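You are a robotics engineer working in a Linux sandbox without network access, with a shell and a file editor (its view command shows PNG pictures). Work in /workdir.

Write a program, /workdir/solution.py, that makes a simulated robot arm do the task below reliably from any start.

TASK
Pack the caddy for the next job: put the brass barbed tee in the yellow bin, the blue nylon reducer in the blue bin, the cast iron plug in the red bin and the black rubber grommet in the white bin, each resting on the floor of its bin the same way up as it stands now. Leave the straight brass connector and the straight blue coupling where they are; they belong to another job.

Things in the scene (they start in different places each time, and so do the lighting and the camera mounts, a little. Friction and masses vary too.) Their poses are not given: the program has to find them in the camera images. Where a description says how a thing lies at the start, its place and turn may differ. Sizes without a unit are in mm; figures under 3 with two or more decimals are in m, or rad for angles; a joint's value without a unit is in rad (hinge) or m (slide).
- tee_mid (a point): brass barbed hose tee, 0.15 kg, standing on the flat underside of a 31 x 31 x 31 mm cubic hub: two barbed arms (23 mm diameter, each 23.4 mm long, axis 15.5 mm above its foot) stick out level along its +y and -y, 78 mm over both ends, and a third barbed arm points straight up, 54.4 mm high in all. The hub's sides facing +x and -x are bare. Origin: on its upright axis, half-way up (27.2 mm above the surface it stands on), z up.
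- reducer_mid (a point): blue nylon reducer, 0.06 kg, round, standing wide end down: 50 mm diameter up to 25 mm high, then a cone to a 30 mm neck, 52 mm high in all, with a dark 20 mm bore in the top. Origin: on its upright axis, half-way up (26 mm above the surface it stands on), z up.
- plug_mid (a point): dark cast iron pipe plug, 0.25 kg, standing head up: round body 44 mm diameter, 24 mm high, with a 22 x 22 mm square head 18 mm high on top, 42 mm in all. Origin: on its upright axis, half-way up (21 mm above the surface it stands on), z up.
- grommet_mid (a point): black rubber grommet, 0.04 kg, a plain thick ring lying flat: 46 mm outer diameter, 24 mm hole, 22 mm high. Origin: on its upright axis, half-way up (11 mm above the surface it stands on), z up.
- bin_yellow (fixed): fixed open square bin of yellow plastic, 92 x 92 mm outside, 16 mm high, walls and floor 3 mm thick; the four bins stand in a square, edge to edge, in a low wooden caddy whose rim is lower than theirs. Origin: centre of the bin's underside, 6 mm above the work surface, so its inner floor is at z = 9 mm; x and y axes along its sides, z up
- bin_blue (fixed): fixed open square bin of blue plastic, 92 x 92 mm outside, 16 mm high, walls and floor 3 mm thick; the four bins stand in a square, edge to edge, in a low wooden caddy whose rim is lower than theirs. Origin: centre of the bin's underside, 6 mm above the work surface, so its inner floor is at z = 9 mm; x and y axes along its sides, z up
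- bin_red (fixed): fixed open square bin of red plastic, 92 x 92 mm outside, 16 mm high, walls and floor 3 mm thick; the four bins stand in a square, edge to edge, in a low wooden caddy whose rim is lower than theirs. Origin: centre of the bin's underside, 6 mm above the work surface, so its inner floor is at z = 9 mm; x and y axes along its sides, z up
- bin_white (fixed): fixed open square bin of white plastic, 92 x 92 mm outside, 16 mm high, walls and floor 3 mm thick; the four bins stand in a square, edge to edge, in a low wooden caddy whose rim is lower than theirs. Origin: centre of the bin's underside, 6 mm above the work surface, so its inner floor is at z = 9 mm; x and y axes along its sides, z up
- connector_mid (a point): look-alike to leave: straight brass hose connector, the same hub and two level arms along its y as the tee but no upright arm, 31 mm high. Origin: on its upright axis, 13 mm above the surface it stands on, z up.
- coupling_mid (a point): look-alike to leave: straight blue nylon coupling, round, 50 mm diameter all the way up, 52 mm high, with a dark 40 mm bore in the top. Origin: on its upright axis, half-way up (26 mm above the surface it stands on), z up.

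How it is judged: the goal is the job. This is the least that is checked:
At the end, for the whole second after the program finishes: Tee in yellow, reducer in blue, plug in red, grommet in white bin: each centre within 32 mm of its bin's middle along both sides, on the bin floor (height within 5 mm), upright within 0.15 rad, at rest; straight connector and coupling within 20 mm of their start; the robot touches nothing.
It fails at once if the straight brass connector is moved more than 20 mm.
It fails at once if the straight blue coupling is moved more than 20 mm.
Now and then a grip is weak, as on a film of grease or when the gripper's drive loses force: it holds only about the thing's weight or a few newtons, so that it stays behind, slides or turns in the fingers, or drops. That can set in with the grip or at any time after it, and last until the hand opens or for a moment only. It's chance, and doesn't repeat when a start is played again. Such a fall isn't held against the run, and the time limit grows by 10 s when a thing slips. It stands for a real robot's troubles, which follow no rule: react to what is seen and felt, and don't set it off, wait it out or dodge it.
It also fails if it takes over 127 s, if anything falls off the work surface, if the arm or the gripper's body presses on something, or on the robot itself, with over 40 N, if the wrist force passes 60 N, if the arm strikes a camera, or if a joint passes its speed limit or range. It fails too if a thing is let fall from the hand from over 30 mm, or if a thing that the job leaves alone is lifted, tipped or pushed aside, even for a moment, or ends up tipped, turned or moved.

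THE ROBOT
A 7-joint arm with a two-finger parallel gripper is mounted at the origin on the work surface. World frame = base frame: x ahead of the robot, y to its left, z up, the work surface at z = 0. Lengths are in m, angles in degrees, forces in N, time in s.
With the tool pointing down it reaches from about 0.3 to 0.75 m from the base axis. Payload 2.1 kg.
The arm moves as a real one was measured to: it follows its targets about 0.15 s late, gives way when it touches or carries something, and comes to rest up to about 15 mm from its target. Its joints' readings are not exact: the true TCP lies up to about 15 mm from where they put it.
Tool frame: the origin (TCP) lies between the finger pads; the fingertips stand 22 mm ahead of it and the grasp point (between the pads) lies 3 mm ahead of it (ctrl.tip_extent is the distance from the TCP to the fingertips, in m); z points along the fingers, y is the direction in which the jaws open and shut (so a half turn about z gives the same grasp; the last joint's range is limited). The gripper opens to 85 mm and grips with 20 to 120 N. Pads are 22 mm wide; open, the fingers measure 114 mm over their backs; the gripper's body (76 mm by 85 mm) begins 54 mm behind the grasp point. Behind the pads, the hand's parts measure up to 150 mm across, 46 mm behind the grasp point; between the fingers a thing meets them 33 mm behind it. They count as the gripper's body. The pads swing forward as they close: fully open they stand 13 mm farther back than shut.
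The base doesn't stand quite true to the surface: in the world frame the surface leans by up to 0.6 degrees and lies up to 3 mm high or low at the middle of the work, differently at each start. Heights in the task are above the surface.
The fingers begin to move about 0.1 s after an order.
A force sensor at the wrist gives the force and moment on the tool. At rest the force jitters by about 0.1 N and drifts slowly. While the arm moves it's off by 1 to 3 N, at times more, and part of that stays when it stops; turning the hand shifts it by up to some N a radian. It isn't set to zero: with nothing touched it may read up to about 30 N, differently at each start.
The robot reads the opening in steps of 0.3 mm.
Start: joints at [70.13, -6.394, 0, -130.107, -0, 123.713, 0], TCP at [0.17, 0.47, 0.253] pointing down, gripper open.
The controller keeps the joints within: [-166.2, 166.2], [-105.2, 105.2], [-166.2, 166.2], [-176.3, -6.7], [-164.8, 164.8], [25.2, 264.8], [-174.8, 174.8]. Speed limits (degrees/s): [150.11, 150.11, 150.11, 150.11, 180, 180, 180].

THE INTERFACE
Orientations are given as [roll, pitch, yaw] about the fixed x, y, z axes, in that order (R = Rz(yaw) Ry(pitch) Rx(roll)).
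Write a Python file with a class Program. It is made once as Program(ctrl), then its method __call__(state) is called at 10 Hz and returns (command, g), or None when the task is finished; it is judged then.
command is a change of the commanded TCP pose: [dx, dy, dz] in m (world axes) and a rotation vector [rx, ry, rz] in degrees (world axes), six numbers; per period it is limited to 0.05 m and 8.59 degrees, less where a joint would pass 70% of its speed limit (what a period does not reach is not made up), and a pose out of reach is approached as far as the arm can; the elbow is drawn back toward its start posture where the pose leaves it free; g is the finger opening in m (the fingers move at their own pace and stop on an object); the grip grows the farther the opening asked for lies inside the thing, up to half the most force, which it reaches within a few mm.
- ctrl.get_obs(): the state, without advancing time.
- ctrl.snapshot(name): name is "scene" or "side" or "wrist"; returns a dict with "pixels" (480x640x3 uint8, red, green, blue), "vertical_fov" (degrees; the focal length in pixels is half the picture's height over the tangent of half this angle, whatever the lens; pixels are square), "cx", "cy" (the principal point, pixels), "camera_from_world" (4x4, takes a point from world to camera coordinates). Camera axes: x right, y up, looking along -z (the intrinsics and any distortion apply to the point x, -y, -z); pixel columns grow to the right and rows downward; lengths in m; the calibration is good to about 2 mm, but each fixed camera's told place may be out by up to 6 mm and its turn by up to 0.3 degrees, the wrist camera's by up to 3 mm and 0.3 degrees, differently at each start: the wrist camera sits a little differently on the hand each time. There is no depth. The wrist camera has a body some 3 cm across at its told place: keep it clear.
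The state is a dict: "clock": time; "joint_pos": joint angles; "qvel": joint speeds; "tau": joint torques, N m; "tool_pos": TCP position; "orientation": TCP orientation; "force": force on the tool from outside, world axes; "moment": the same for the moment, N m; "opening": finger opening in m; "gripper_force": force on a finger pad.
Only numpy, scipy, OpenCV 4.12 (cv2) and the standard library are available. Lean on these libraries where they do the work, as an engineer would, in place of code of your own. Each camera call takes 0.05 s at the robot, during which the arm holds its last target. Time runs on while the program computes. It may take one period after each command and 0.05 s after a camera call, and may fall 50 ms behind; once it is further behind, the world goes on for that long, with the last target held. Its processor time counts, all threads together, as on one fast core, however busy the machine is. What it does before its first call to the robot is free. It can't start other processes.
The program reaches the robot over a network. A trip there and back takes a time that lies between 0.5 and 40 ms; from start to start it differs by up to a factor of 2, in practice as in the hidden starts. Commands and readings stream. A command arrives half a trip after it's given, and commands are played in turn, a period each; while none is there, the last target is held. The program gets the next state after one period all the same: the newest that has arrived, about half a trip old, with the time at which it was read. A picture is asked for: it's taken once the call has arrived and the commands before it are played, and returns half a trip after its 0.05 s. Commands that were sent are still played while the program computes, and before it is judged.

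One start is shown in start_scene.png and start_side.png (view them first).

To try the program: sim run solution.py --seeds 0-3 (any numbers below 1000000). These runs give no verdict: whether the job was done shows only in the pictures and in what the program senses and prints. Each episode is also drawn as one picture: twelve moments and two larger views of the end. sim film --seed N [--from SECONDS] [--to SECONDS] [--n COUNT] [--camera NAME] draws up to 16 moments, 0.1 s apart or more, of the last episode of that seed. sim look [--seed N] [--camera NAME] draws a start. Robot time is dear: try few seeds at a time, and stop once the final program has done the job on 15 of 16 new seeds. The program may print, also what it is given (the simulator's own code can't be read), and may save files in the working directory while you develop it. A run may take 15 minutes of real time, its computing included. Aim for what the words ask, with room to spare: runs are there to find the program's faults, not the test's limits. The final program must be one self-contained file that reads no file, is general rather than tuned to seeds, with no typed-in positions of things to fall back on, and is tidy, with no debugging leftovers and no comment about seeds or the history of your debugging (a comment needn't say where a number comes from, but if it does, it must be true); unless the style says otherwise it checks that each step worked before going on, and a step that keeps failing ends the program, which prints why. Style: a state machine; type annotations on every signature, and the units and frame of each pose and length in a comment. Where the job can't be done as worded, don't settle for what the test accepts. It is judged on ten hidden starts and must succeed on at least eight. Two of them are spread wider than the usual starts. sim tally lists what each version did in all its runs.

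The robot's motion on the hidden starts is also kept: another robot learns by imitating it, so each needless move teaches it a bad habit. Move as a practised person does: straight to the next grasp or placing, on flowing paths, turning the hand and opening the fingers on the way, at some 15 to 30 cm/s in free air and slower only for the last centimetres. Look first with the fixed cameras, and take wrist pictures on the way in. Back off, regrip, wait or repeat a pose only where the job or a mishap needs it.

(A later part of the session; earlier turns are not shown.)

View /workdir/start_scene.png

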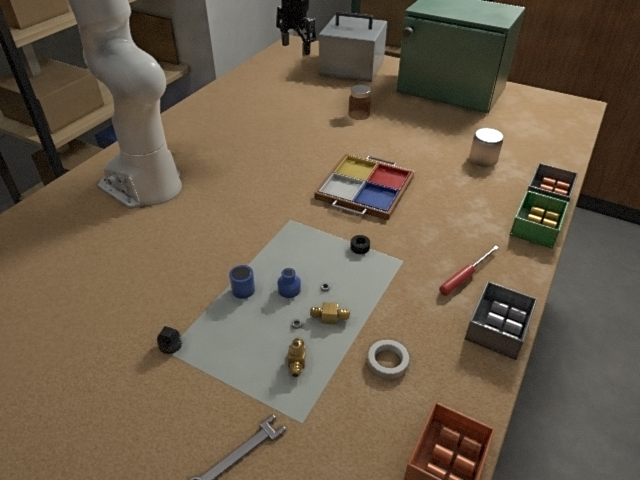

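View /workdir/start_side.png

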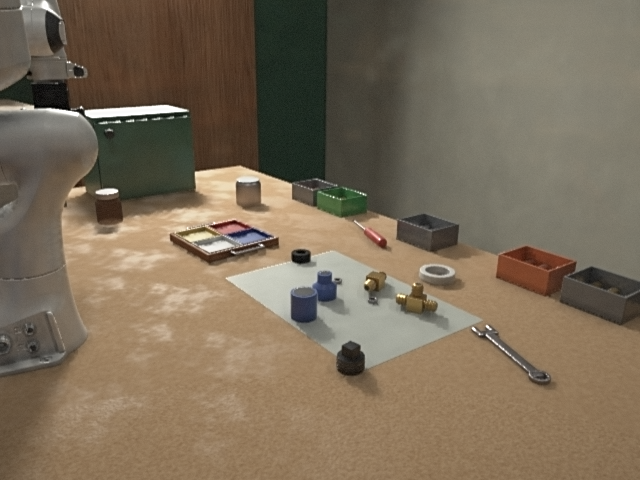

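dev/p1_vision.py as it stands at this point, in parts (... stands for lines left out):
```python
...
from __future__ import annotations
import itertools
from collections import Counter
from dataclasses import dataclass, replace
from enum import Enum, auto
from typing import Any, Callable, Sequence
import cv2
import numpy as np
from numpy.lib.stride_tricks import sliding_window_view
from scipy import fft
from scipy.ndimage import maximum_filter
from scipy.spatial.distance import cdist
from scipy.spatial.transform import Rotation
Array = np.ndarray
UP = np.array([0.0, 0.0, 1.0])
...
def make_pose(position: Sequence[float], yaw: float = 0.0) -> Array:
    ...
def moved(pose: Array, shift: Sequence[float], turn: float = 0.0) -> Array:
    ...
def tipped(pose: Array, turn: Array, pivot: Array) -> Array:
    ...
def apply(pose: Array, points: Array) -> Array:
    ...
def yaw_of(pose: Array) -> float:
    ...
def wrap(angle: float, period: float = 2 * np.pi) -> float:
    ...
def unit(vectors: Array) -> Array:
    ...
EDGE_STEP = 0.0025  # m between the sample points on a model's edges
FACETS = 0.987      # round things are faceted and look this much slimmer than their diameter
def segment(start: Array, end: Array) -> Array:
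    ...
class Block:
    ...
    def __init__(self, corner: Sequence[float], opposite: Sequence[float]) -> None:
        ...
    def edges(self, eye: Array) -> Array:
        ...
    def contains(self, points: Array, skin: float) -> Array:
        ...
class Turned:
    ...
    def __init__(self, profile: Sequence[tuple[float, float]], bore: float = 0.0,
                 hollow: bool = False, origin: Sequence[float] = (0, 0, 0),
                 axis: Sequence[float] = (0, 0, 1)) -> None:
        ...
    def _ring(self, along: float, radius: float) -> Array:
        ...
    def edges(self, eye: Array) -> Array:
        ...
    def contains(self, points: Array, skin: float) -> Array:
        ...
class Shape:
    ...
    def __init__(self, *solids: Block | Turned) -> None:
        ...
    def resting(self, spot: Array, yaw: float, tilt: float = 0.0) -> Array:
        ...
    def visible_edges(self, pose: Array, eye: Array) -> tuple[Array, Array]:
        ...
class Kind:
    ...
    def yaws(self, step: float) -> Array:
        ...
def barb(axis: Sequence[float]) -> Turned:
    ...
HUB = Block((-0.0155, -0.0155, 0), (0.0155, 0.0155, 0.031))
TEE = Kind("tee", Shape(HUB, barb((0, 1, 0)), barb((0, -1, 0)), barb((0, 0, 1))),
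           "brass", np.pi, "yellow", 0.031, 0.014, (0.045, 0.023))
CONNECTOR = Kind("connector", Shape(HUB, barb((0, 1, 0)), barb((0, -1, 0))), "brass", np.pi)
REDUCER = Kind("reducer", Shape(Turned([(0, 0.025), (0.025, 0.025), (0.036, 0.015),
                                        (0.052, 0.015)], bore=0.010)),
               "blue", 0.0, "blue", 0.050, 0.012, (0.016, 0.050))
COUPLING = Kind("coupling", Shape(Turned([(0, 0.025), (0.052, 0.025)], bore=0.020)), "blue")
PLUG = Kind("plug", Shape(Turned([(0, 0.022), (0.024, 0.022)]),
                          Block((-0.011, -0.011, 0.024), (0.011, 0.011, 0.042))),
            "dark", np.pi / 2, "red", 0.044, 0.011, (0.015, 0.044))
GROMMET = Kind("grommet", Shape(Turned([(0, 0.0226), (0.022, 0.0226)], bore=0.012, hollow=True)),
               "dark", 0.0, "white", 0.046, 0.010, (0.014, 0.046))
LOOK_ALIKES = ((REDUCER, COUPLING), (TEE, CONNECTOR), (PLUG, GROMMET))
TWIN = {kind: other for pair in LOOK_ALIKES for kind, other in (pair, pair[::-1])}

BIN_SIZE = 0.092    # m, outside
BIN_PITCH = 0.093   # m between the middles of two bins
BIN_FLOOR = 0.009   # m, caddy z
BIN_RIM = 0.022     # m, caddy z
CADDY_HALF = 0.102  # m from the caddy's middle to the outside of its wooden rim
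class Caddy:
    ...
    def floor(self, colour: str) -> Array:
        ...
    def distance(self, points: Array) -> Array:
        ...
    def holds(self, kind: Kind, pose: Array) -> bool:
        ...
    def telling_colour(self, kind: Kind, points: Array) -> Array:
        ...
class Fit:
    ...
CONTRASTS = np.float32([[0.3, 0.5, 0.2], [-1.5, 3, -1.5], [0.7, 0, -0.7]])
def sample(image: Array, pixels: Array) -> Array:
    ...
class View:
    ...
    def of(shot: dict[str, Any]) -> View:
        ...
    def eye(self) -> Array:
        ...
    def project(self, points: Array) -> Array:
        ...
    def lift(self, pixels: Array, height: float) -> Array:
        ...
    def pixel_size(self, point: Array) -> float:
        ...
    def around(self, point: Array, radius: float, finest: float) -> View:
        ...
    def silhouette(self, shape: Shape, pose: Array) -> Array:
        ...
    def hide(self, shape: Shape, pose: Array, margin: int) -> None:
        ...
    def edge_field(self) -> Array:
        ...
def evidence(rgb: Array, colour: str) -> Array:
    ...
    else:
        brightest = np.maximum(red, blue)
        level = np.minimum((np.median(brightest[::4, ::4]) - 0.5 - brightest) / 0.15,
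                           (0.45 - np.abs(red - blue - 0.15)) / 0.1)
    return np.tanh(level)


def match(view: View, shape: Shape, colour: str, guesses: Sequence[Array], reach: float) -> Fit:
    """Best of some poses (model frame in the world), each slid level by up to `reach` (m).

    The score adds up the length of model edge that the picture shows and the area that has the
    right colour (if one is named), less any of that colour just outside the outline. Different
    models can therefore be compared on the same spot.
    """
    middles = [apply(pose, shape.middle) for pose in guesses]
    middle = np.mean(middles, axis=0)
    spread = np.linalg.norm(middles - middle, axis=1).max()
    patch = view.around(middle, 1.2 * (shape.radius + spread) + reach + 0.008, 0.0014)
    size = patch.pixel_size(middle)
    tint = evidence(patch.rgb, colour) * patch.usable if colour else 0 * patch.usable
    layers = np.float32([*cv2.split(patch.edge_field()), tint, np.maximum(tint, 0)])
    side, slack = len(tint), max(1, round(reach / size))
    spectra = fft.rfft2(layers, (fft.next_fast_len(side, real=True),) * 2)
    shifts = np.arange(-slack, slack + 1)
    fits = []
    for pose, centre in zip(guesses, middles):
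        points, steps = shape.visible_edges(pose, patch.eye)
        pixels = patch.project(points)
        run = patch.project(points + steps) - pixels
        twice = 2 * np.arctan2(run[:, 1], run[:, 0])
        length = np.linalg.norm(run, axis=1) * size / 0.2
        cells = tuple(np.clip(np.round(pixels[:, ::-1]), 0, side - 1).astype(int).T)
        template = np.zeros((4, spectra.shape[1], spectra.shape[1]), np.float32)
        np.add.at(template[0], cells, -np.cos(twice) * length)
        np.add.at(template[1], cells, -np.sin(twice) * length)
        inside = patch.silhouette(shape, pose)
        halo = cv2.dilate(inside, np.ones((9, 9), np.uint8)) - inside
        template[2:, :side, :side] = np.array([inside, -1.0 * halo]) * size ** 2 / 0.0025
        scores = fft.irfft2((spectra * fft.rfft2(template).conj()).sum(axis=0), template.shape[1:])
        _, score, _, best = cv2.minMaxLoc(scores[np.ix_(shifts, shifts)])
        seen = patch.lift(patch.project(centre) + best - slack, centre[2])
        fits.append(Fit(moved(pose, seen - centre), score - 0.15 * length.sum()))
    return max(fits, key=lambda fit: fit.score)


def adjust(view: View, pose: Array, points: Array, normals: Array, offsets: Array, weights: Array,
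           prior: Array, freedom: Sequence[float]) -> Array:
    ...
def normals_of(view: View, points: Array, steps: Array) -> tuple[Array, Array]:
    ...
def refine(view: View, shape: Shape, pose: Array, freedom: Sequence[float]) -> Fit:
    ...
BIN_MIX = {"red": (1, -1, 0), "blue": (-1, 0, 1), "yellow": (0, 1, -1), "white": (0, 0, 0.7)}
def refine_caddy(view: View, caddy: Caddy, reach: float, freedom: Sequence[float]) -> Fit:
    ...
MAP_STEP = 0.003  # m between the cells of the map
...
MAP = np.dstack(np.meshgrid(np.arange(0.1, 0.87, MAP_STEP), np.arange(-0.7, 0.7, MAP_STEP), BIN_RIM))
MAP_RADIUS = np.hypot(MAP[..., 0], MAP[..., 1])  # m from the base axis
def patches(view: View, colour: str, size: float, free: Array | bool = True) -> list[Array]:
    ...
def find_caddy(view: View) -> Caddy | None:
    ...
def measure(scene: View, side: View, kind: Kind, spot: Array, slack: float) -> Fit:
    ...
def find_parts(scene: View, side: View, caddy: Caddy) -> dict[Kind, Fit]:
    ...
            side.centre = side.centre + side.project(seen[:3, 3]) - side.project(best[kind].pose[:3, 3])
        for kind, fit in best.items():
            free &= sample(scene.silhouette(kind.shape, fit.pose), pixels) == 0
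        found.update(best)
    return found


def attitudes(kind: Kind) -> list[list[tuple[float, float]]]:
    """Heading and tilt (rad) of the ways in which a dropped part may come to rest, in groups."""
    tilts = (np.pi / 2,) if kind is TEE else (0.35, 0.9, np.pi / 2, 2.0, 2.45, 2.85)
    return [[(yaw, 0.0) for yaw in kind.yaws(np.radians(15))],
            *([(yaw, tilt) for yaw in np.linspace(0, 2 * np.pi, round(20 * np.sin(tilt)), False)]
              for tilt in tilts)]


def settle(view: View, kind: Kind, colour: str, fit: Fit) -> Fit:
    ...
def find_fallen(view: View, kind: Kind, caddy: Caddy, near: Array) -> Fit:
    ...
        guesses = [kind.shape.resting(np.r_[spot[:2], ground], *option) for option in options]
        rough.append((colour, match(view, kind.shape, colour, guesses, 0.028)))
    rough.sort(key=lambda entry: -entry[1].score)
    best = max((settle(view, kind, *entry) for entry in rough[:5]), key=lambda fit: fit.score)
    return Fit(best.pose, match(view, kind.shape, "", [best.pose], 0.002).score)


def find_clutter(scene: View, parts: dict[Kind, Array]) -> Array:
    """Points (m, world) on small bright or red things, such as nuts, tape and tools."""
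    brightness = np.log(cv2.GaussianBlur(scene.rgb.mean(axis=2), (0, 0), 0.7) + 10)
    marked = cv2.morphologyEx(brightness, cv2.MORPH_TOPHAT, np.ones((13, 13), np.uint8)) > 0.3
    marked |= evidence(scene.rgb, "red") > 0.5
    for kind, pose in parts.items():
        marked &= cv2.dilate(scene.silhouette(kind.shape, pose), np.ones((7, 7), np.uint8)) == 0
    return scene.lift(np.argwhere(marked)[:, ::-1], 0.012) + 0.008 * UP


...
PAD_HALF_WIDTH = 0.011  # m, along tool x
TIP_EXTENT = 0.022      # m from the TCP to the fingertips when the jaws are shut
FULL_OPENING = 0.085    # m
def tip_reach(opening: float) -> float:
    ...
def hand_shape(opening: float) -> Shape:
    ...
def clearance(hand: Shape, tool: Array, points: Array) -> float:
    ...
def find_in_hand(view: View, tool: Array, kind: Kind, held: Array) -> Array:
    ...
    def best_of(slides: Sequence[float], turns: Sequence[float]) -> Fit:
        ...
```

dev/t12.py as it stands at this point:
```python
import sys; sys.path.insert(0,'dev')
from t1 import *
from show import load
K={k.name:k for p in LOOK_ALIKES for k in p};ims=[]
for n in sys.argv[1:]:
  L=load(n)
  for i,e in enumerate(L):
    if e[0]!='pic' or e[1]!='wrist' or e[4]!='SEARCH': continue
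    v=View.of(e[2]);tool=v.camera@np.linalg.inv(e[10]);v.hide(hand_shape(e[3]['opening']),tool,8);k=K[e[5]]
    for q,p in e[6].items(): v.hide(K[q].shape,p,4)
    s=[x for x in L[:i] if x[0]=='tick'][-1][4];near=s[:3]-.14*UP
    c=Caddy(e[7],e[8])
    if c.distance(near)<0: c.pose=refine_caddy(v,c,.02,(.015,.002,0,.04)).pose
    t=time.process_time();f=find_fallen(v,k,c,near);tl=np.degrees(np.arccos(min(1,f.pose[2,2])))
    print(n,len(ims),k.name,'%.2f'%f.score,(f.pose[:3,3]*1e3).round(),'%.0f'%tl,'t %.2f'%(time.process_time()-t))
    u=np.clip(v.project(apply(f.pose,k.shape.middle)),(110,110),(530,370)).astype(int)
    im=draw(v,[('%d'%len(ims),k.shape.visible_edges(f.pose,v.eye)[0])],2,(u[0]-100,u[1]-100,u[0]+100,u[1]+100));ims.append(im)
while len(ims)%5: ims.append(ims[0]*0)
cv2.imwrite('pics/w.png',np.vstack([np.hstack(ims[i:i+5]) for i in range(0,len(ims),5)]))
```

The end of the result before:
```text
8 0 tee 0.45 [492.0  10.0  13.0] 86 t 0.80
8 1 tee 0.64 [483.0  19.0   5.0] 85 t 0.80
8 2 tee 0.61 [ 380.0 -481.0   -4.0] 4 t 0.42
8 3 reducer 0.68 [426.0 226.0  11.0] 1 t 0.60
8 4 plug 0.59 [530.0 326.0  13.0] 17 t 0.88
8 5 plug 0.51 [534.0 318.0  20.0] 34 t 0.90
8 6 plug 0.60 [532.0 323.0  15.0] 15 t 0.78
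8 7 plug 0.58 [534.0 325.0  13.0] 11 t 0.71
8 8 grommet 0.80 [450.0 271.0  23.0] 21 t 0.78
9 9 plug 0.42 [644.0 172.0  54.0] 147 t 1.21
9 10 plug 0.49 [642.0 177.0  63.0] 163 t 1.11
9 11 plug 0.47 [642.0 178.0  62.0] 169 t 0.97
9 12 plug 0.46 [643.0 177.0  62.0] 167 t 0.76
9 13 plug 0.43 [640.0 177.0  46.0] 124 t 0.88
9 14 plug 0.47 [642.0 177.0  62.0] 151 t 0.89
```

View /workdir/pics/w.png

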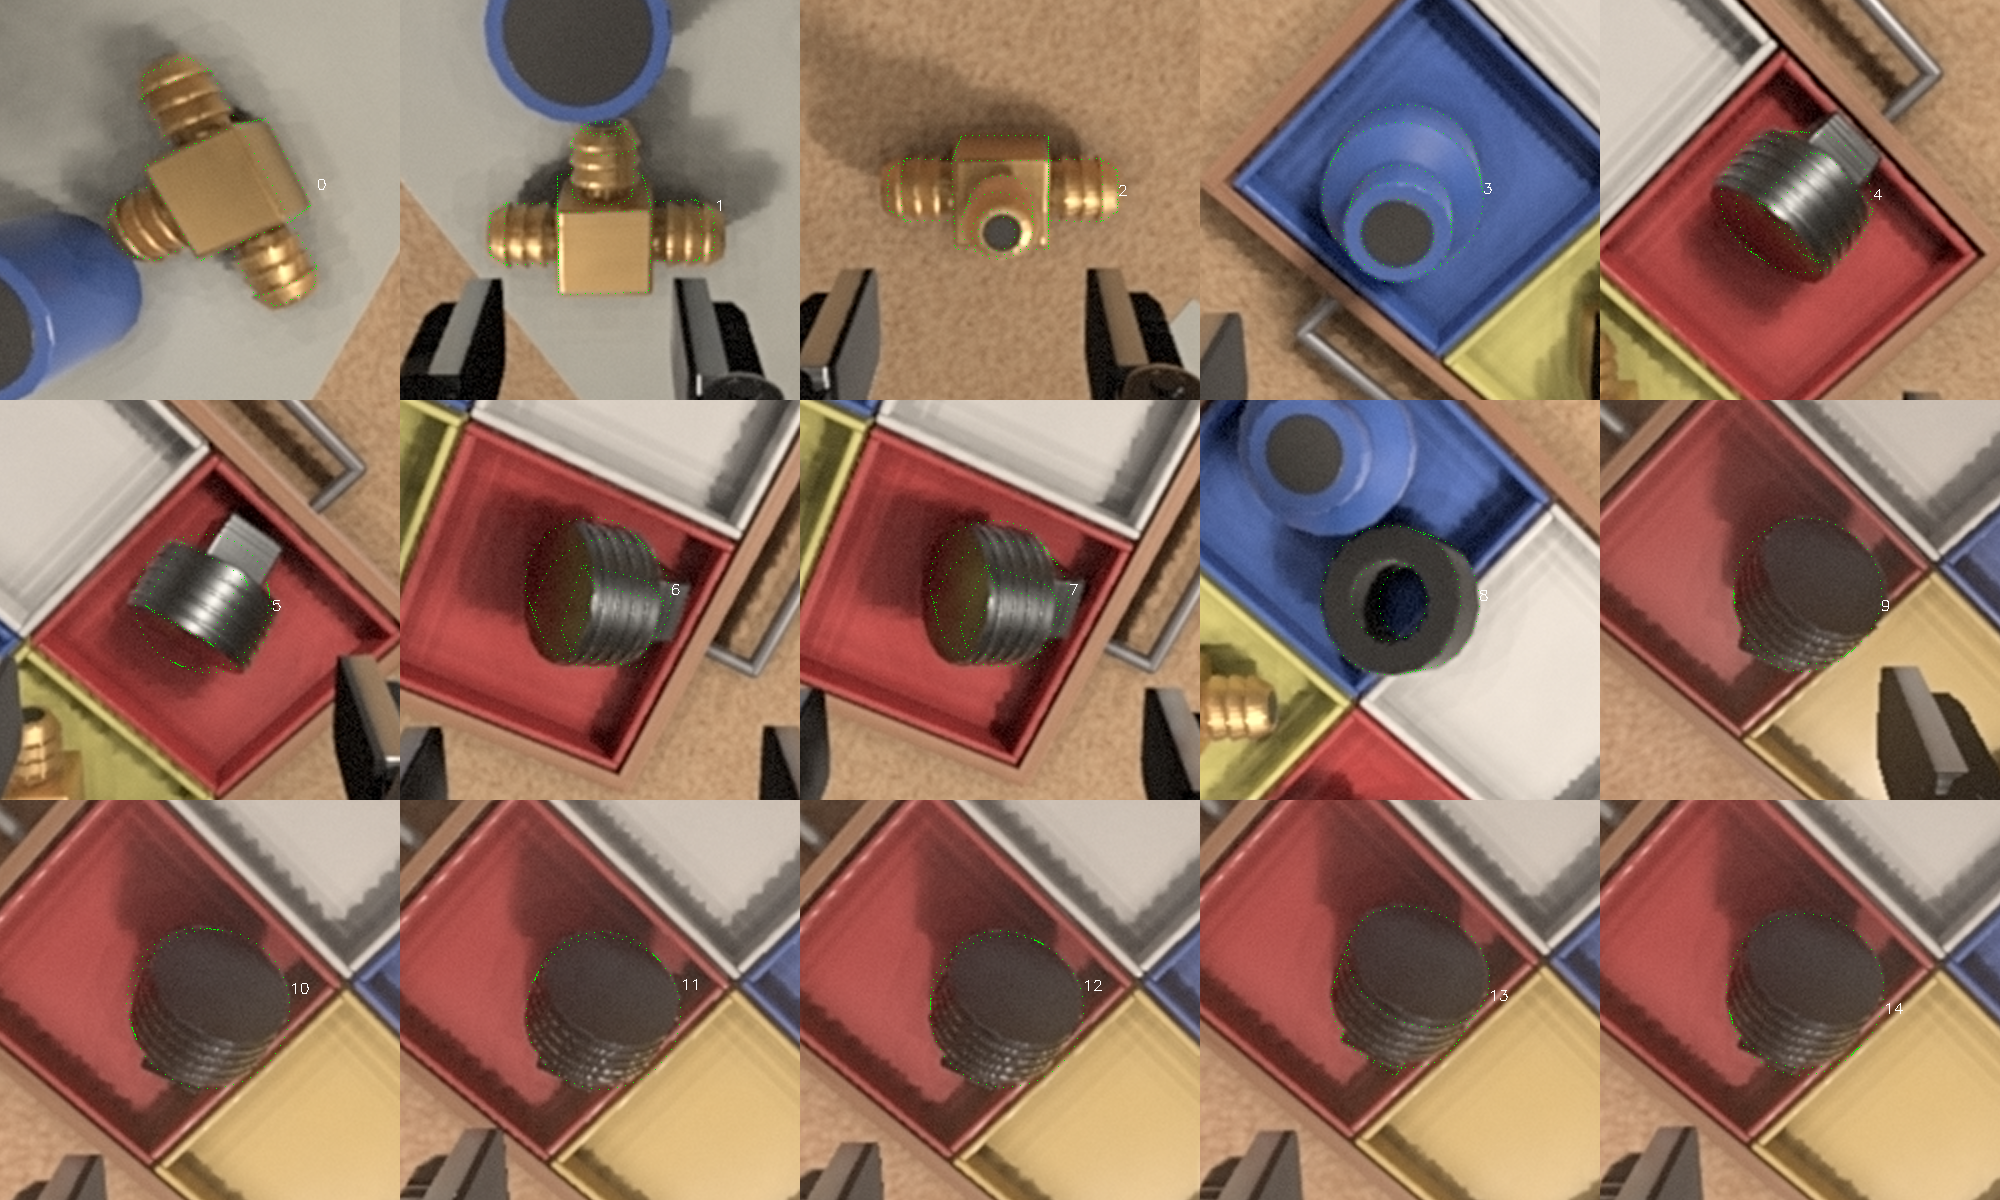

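```bash
cd /workdir; python3 - <<'E'
s=open('dev/p1_vision.py').read()
a=s.index("def attitudes(");b=s.index("def find_clutter(")
s=s[:a]+'''def attitudes(kind: Kind, propped: bool) -> list[list[tuple[float, float]]]:
    """Heading and tilt (rad) of the ways in which a dropped part may come to rest, in groups."""
    tilts = [np.pi / 2]
    if kind is not TEE:
        tilts += [0.35, 2.0, 2.45, 2.85] if propped else [np.pi]
    return [[(yaw, 0.0) for yaw in kind.yaws(np.radians(15))],
            *([(yaw, tilt) for yaw in np.linspace(0, 2 * np.pi, 1 + round(19 * np.sin(tilt)), False)]
              for tilt in tilts)]


def settle(view: View, shape: Shape, colour: str, pose: Array, propped: bool) -> Fit:
    """Improve a rough pose in ever smaller turns; a part that may be `propped` is tipped too."""
    for step in (0.2, 0.12, 0.06):  # rad
        middle = apply(pose, shape.middle)
        axes = [UP, 2 * pose[:3, 2], *(np.eye(3)[:2] if propped else [])]
        guesses = [tipped(pose, way * step * axis, middle) for axis in axes for way in (-1, 1)]
        guesses += [moved(pose, UP * rise) for rise in ((0.0, 0.004) if propped else (0.0,))]
        pose = match(view, shape, colour, guesses, 0.005).pose
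    pose = refine(view, shape, pose, (0.005, 0.003, 0.05 * propped, 0.1)).pose
    return Fit(pose, match(view, shape, colour, [pose], 0.002, doubt=0.3).score)


def find_fallen(view: View, kind: Kind, caddy: Caddy, near: Array) -> Fit:
    """Find a part that may stand, lean or lie anywhere in a wrist view; scored on its edges.

    `near` (m, world) is the point on the work surface where it is most likely to be.
    """
    shape = THREADED_PLUG if kind is PLUG else kind.shape
    spots = [*patches(view, kind.colour, 0.04, caddy.telling_colour(kind, MAP))[:2], near]
    if kind.colour != "dark" and caddy.distance(near) < 0.05:
        spots.append(caddy.floor(kind.bin_colour))
    rough = []
    for index, spot in enumerate(spots):
        if any(np.linalg.norm((spot - earlier)[:2]) < 0.02 for earlier in spots[:index]):
            continue
        ground = caddy.pose[2, 3] + BIN_FLOOR if caddy.distance(spot) < 0 else near[2]
        colour = kind.colour if caddy.telling_colour(kind, spot) else ""
        propped = bool(caddy.distance(spot) < 0.06)
        for options in attitudes(kind, propped):
            guesses = [shape.resting(np.r_[spot[:2], ground], *option) for option in options]
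            rough.append((match(view, shape, colour, guesses, 0.028, doubt=0.3), colour, propped))
    rough.sort(key=lambda entry: -entry[0].score)
    best = max((settle(view, shape, colour, fit.pose, propped) for fit, colour, propped in rough[:4]),
               key=lambda fit: fit.score)
    return Fit(best.pose, match(view, shape, "", [best.pose], 0.002).score)


'''+s[b:]
s=s.replace("guesses: Sequence[Array], reach: float) -> Fit:","guesses: Sequence[Array], reach: float,\n          doubt: float = 0.15) -> Fit:").replace("score - 0.15 * length.sum()","score - doubt * length.sum()")
s=s.replace("""less any of that colour just outside the outline. Different
    models can therefore be compared on the same spot.""","""less any of that colour just outside the outline. Each edge
    also costs `doubt` times its full worth, so different models can be compared on the same spot.""")
s=s.replace('''PLUG = Kind("plug", Shape(Turned([(0, 0.022), (0.024, 0.022)]),
                          Block((-0.011, -0.011, 0.024), (0.011, 0.011, 0.042))),
''','''PLUG_HEAD = Block((-0.011, -0.011, 0.024), (0.011, 0.011, 0.042))
# The thread shows only from close by, where it tells which way a toppled plug points.
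THREADED_PLUG = Shape(Turned([(z, 0.022) for z in np.linspace(0, 0.024, 6)]), PLUG_HEAD)
PLUG = Kind("plug", Shape(Turned([(0, 0.022), (0.024, 0.022)]), PLUG_HEAD),
''')
open('dev/p1_vision.py','w').write(s)
E
python3 dev/t12.py 8 9 3
```

View /workdir/pics/w.png

```text
8 0 tee 0.52 [492.0  10.0  15.0] 90 t 0.58
8 1 tee 0.58 [484.0  15.0  16.0] 90 t 0.58
8 2 tee 0.44 [ 381.0 -483.0    1.0] 0 t 0.30
8 3 reducer 0.71 [425.0 227.0  14.0] 2 t 0.45
8 4 plug 1.04 [528.0 328.0  19.0] 18 t 1.03
8 5 plug 0.95 [512.0 345.0  65.0] 170 t 0.97
8 6 plug 1.20 [523.0 325.0  54.0] 147 t 0.79
8 7 plug 1.27 [538.0 324.0  26.0] 33 t 0.79
8 8 grommet 0.80 [449.0 264.0  44.0] 159 t 0.57
9 9 plug 0.91 [645.0 174.0  56.0] 173 t 1.02
9 10 plug 1.11 [642.0 177.0  64.0] 163 t 1.02
9 11 plug 1.10 [641.0 177.0  62.0] 161 t 1.01
9 12 plug 1.12 [642.0 177.0  62.0] 164 t 0.81
9 13 plug 1.09 [642.0 177.0  64.0] 164 t 0.99
9 14 plug 1.05 [642.0 177.0  62.0] 149 t 0.98
3 15 plug 0.26 [636.0 -65.0 102.0] 180 t 0.48
```

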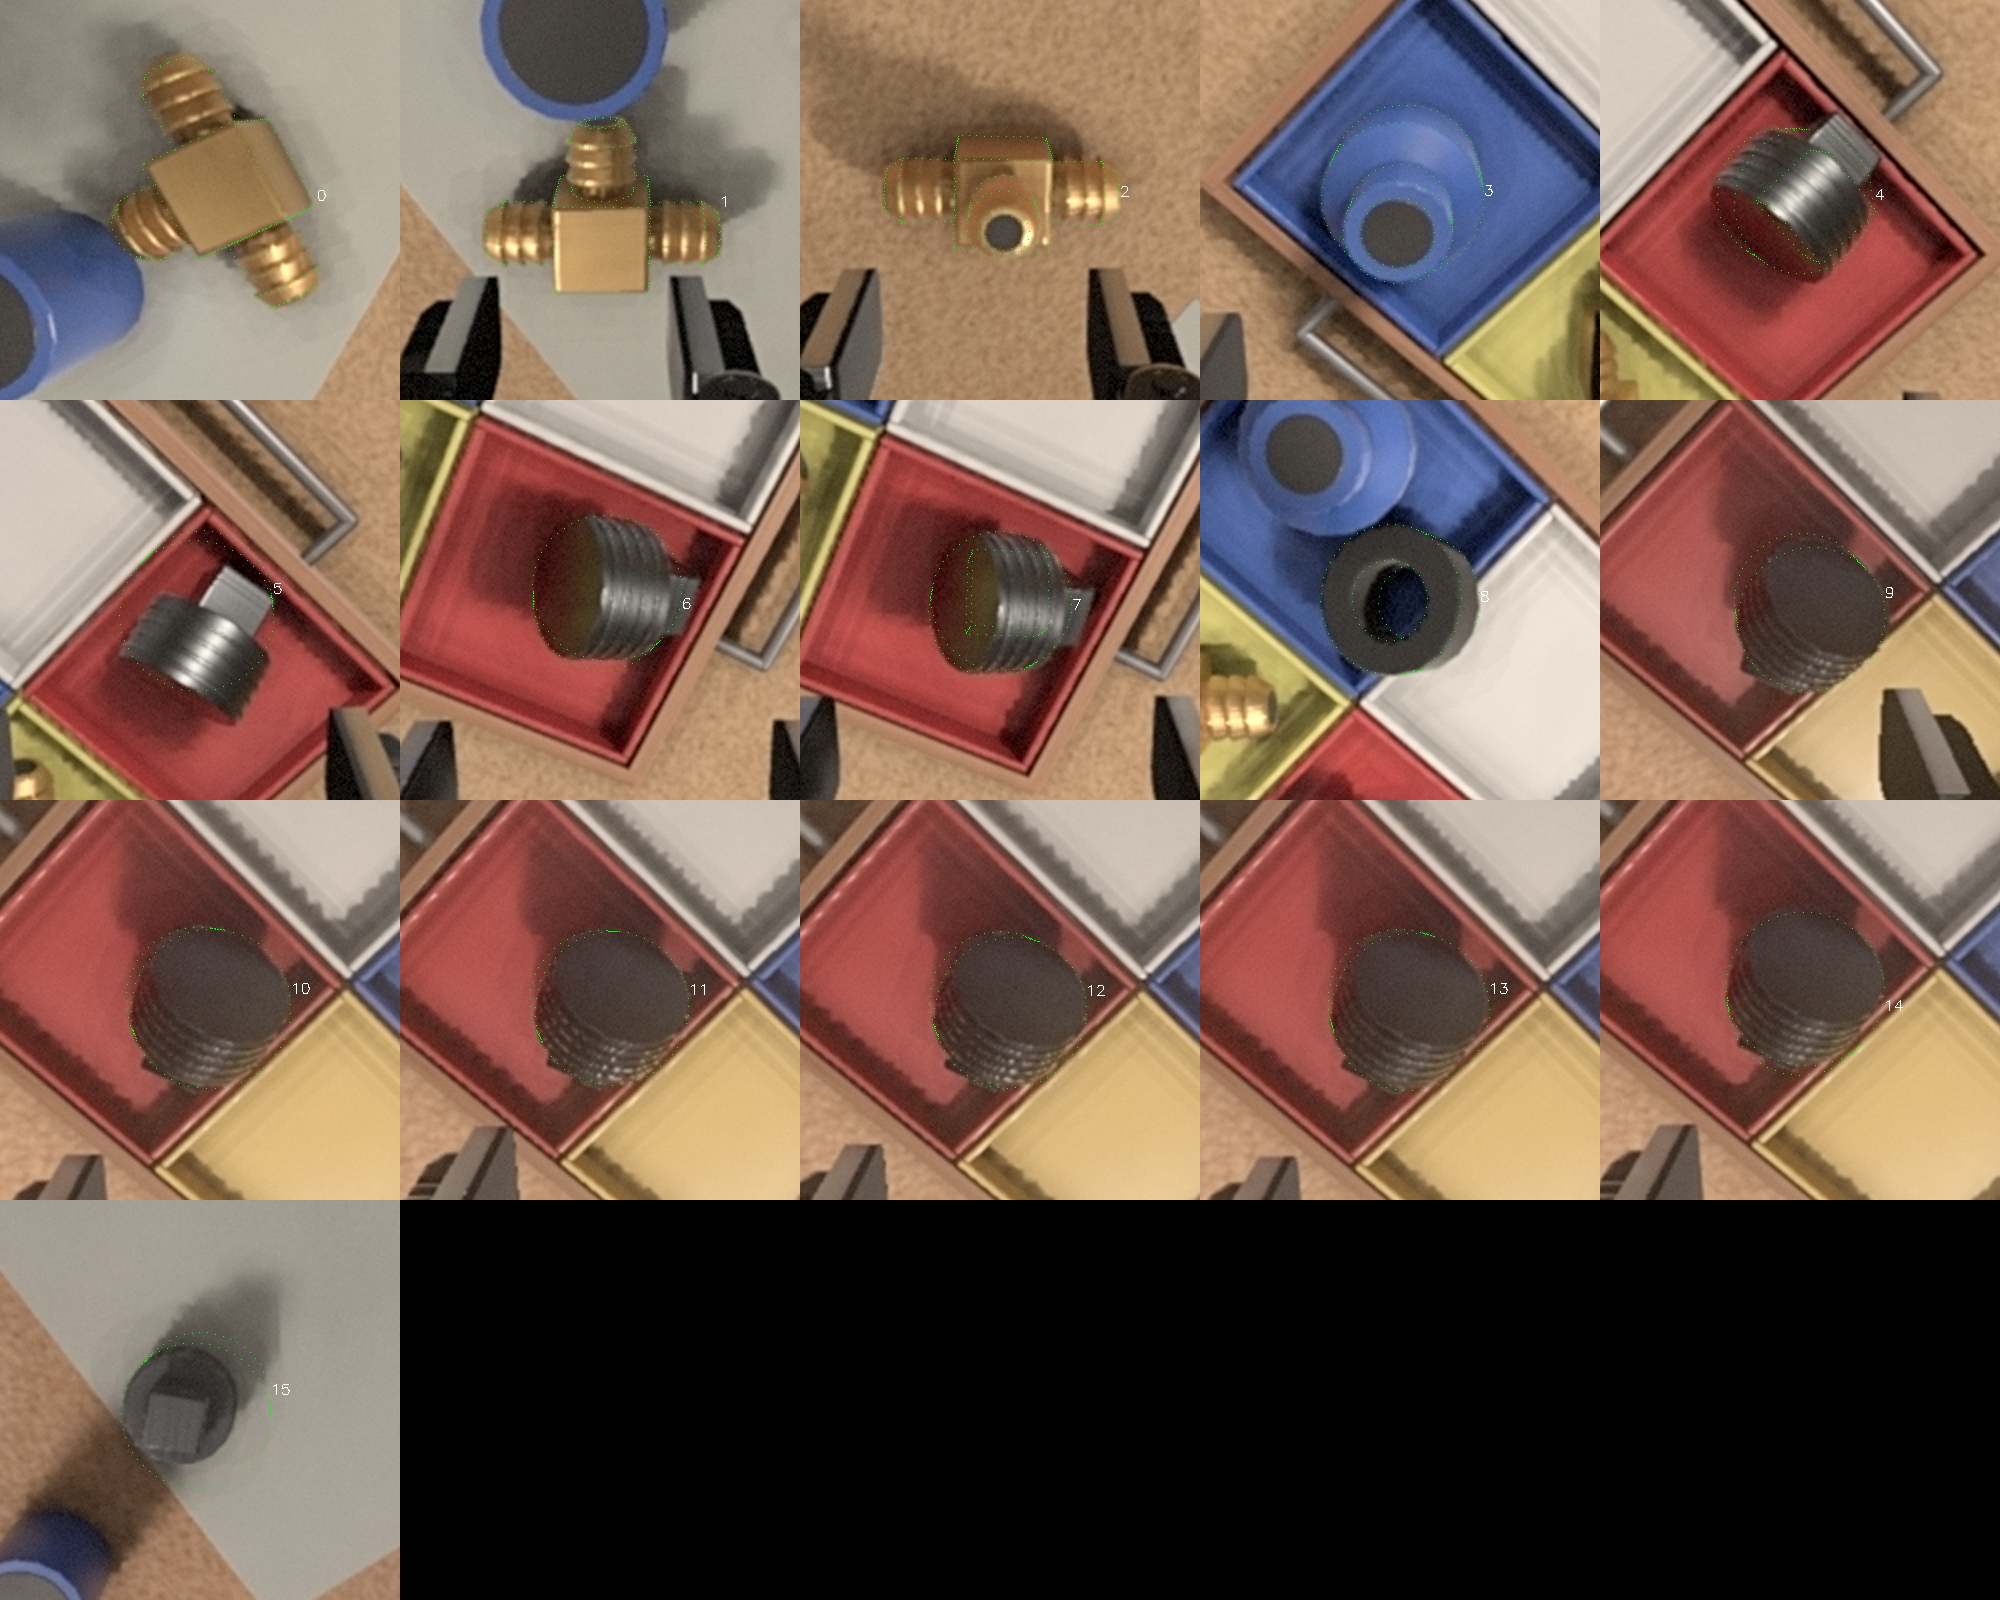

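```bash
cd /workdir; python3 - <<'E'
s=open('dev/p1_vision.py').read()
a=s.index("        length = np.linalg.norm(run, axis=1) * size / 0.2");b=s.index("        np.add.at(template[0]")
s=s[:a]+'''        length = np.linalg.norm(run, axis=1)
        # Edges that fall on one line in the picture share its credit.
        crowd = np.exp(-cdist(pixels, pixels, "sqeuclidean") / 2) @ length / np.sqrt(2 * np.pi)
        length *= size / 0.2 / np.maximum(crowd, 1)
        cells = tuple(np.clip(np.round(pixels[:, ::-1]), 0, side - 1).astype(int).T)
        template = np.zeros((4, spectra.shape[1], spectra.shape[1]), np.float32)
'''+s[b:]
s=s.replace('''    tilts = [np.pi / 2]
    if kind is not TEE:
        tilts += [0.35, 2.0, 2.45, 2.85] if propped else [np.pi]
''','''    tilts = [np.pi / 2]
    if propped and kind is not TEE:
        tilts.append(0.35)
    if kind in (PLUG, REDUCER):
        tilts += [2.0, 2.45, 2.85] if propped else [np.pi]
''')
open('dev/p1_vision.py','w').write(s)
E
sed -i 's/near=s\[:3\]-.14\*UP/near=s[:3]-(.14 if s[2]<.19 else .195)*UP/' dev/t12.py
python3 dev/t12.py 8 9 3;  python3 dev/t1.py | awk '{print $1,$3,$10,$14,$15,$17,$21,$24}' | paste - - 
```

View /workdir/pics/w.png

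```text
8 0 tee 0.40 [492.0  10.0  15.0] 90 t 0.89
8 1 tee 0.44 [484.0  15.0  16.0] 90 t 0.82
8 2 tee 0.35 [ 381.0 -483.0    1.0] 0 t 0.41
8 3 reducer 0.56 [425.0 227.0  13.0] 1 t 0.56
8 4 plug 0.45 [530.0 327.0  14.0] 17 t 1.25
8 5 plug 0.40 [527.0 316.0  25.0] 29 t 1.24
8 6 plug 0.50 [531.0 326.0  17.0] 9 t 1.05
8 7 plug 0.53 [531.0 321.0  21.0] 15 t 1.04
8 8 grommet 0.69 [451.0 272.0  20.0] 20 t 0.48
9 9 plug 0.35 [644.0 174.0  56.0] 171 t 1.21
9 10 plug 0.36 [643.0 178.0  59.0] 150 t 1.29
9 11 plug 0.42 [643.0 179.0  60.0] 162 t 1.16
9 12 plug 0.36 [642.0 177.0  59.0] 149 t 0.93
9 13 plug 0.37 [642.0 178.0  59.0] 147 t 1.19
9 14 plug 0.37 [642.0 178.0  60.0] 146 t 1.15
3 15 plug 0.72 [ 740.0 -180.0   27.0] 90 t 0.59
000 1.03 2.63 1.79 1.63 0.80 1.29 0.59	001 0.75 1.97 1.30 1.47 0.51 1.99 1.00
002 0.73 2.52 1.83 1.60 0.74 2.26 1.13	003 0.72 2.38 1.56 1.62 0.40 1.96 0.74
004 0.54 2.29 1.06 1.29 0.43 1.77 1.23	005 0.63 2.24 2.18 1.76 0.66 1.81 0.76
006 0.72 2.51 1.72 1.21 0.56 1.88 1.10	007 0.55 1.68 1.33 1.59 0.58 2.02 1.17
008 0.62 1.69 0.85 0.09 0.09 1.96 0.94	009 0.71 2.38 1.56 1.06 0.50 1.98 1.12
010 0.68 1.72 0.49 0.35 0.39 0.48 0.54	011 0.64 2.42 1.23 1.38 0.57 1.99 1.17
012 0.75 1.67 1.40 1.29 0.87 2.14 0.76	013 0.59 1.90 0.94 0.90 0.44 1.62 0.93
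014 0.65 2.64 1.86 1.91 0.64 2.17 0.88	015 0.70 2.30 1.86 1.75 0.64 2.29 1.02
```

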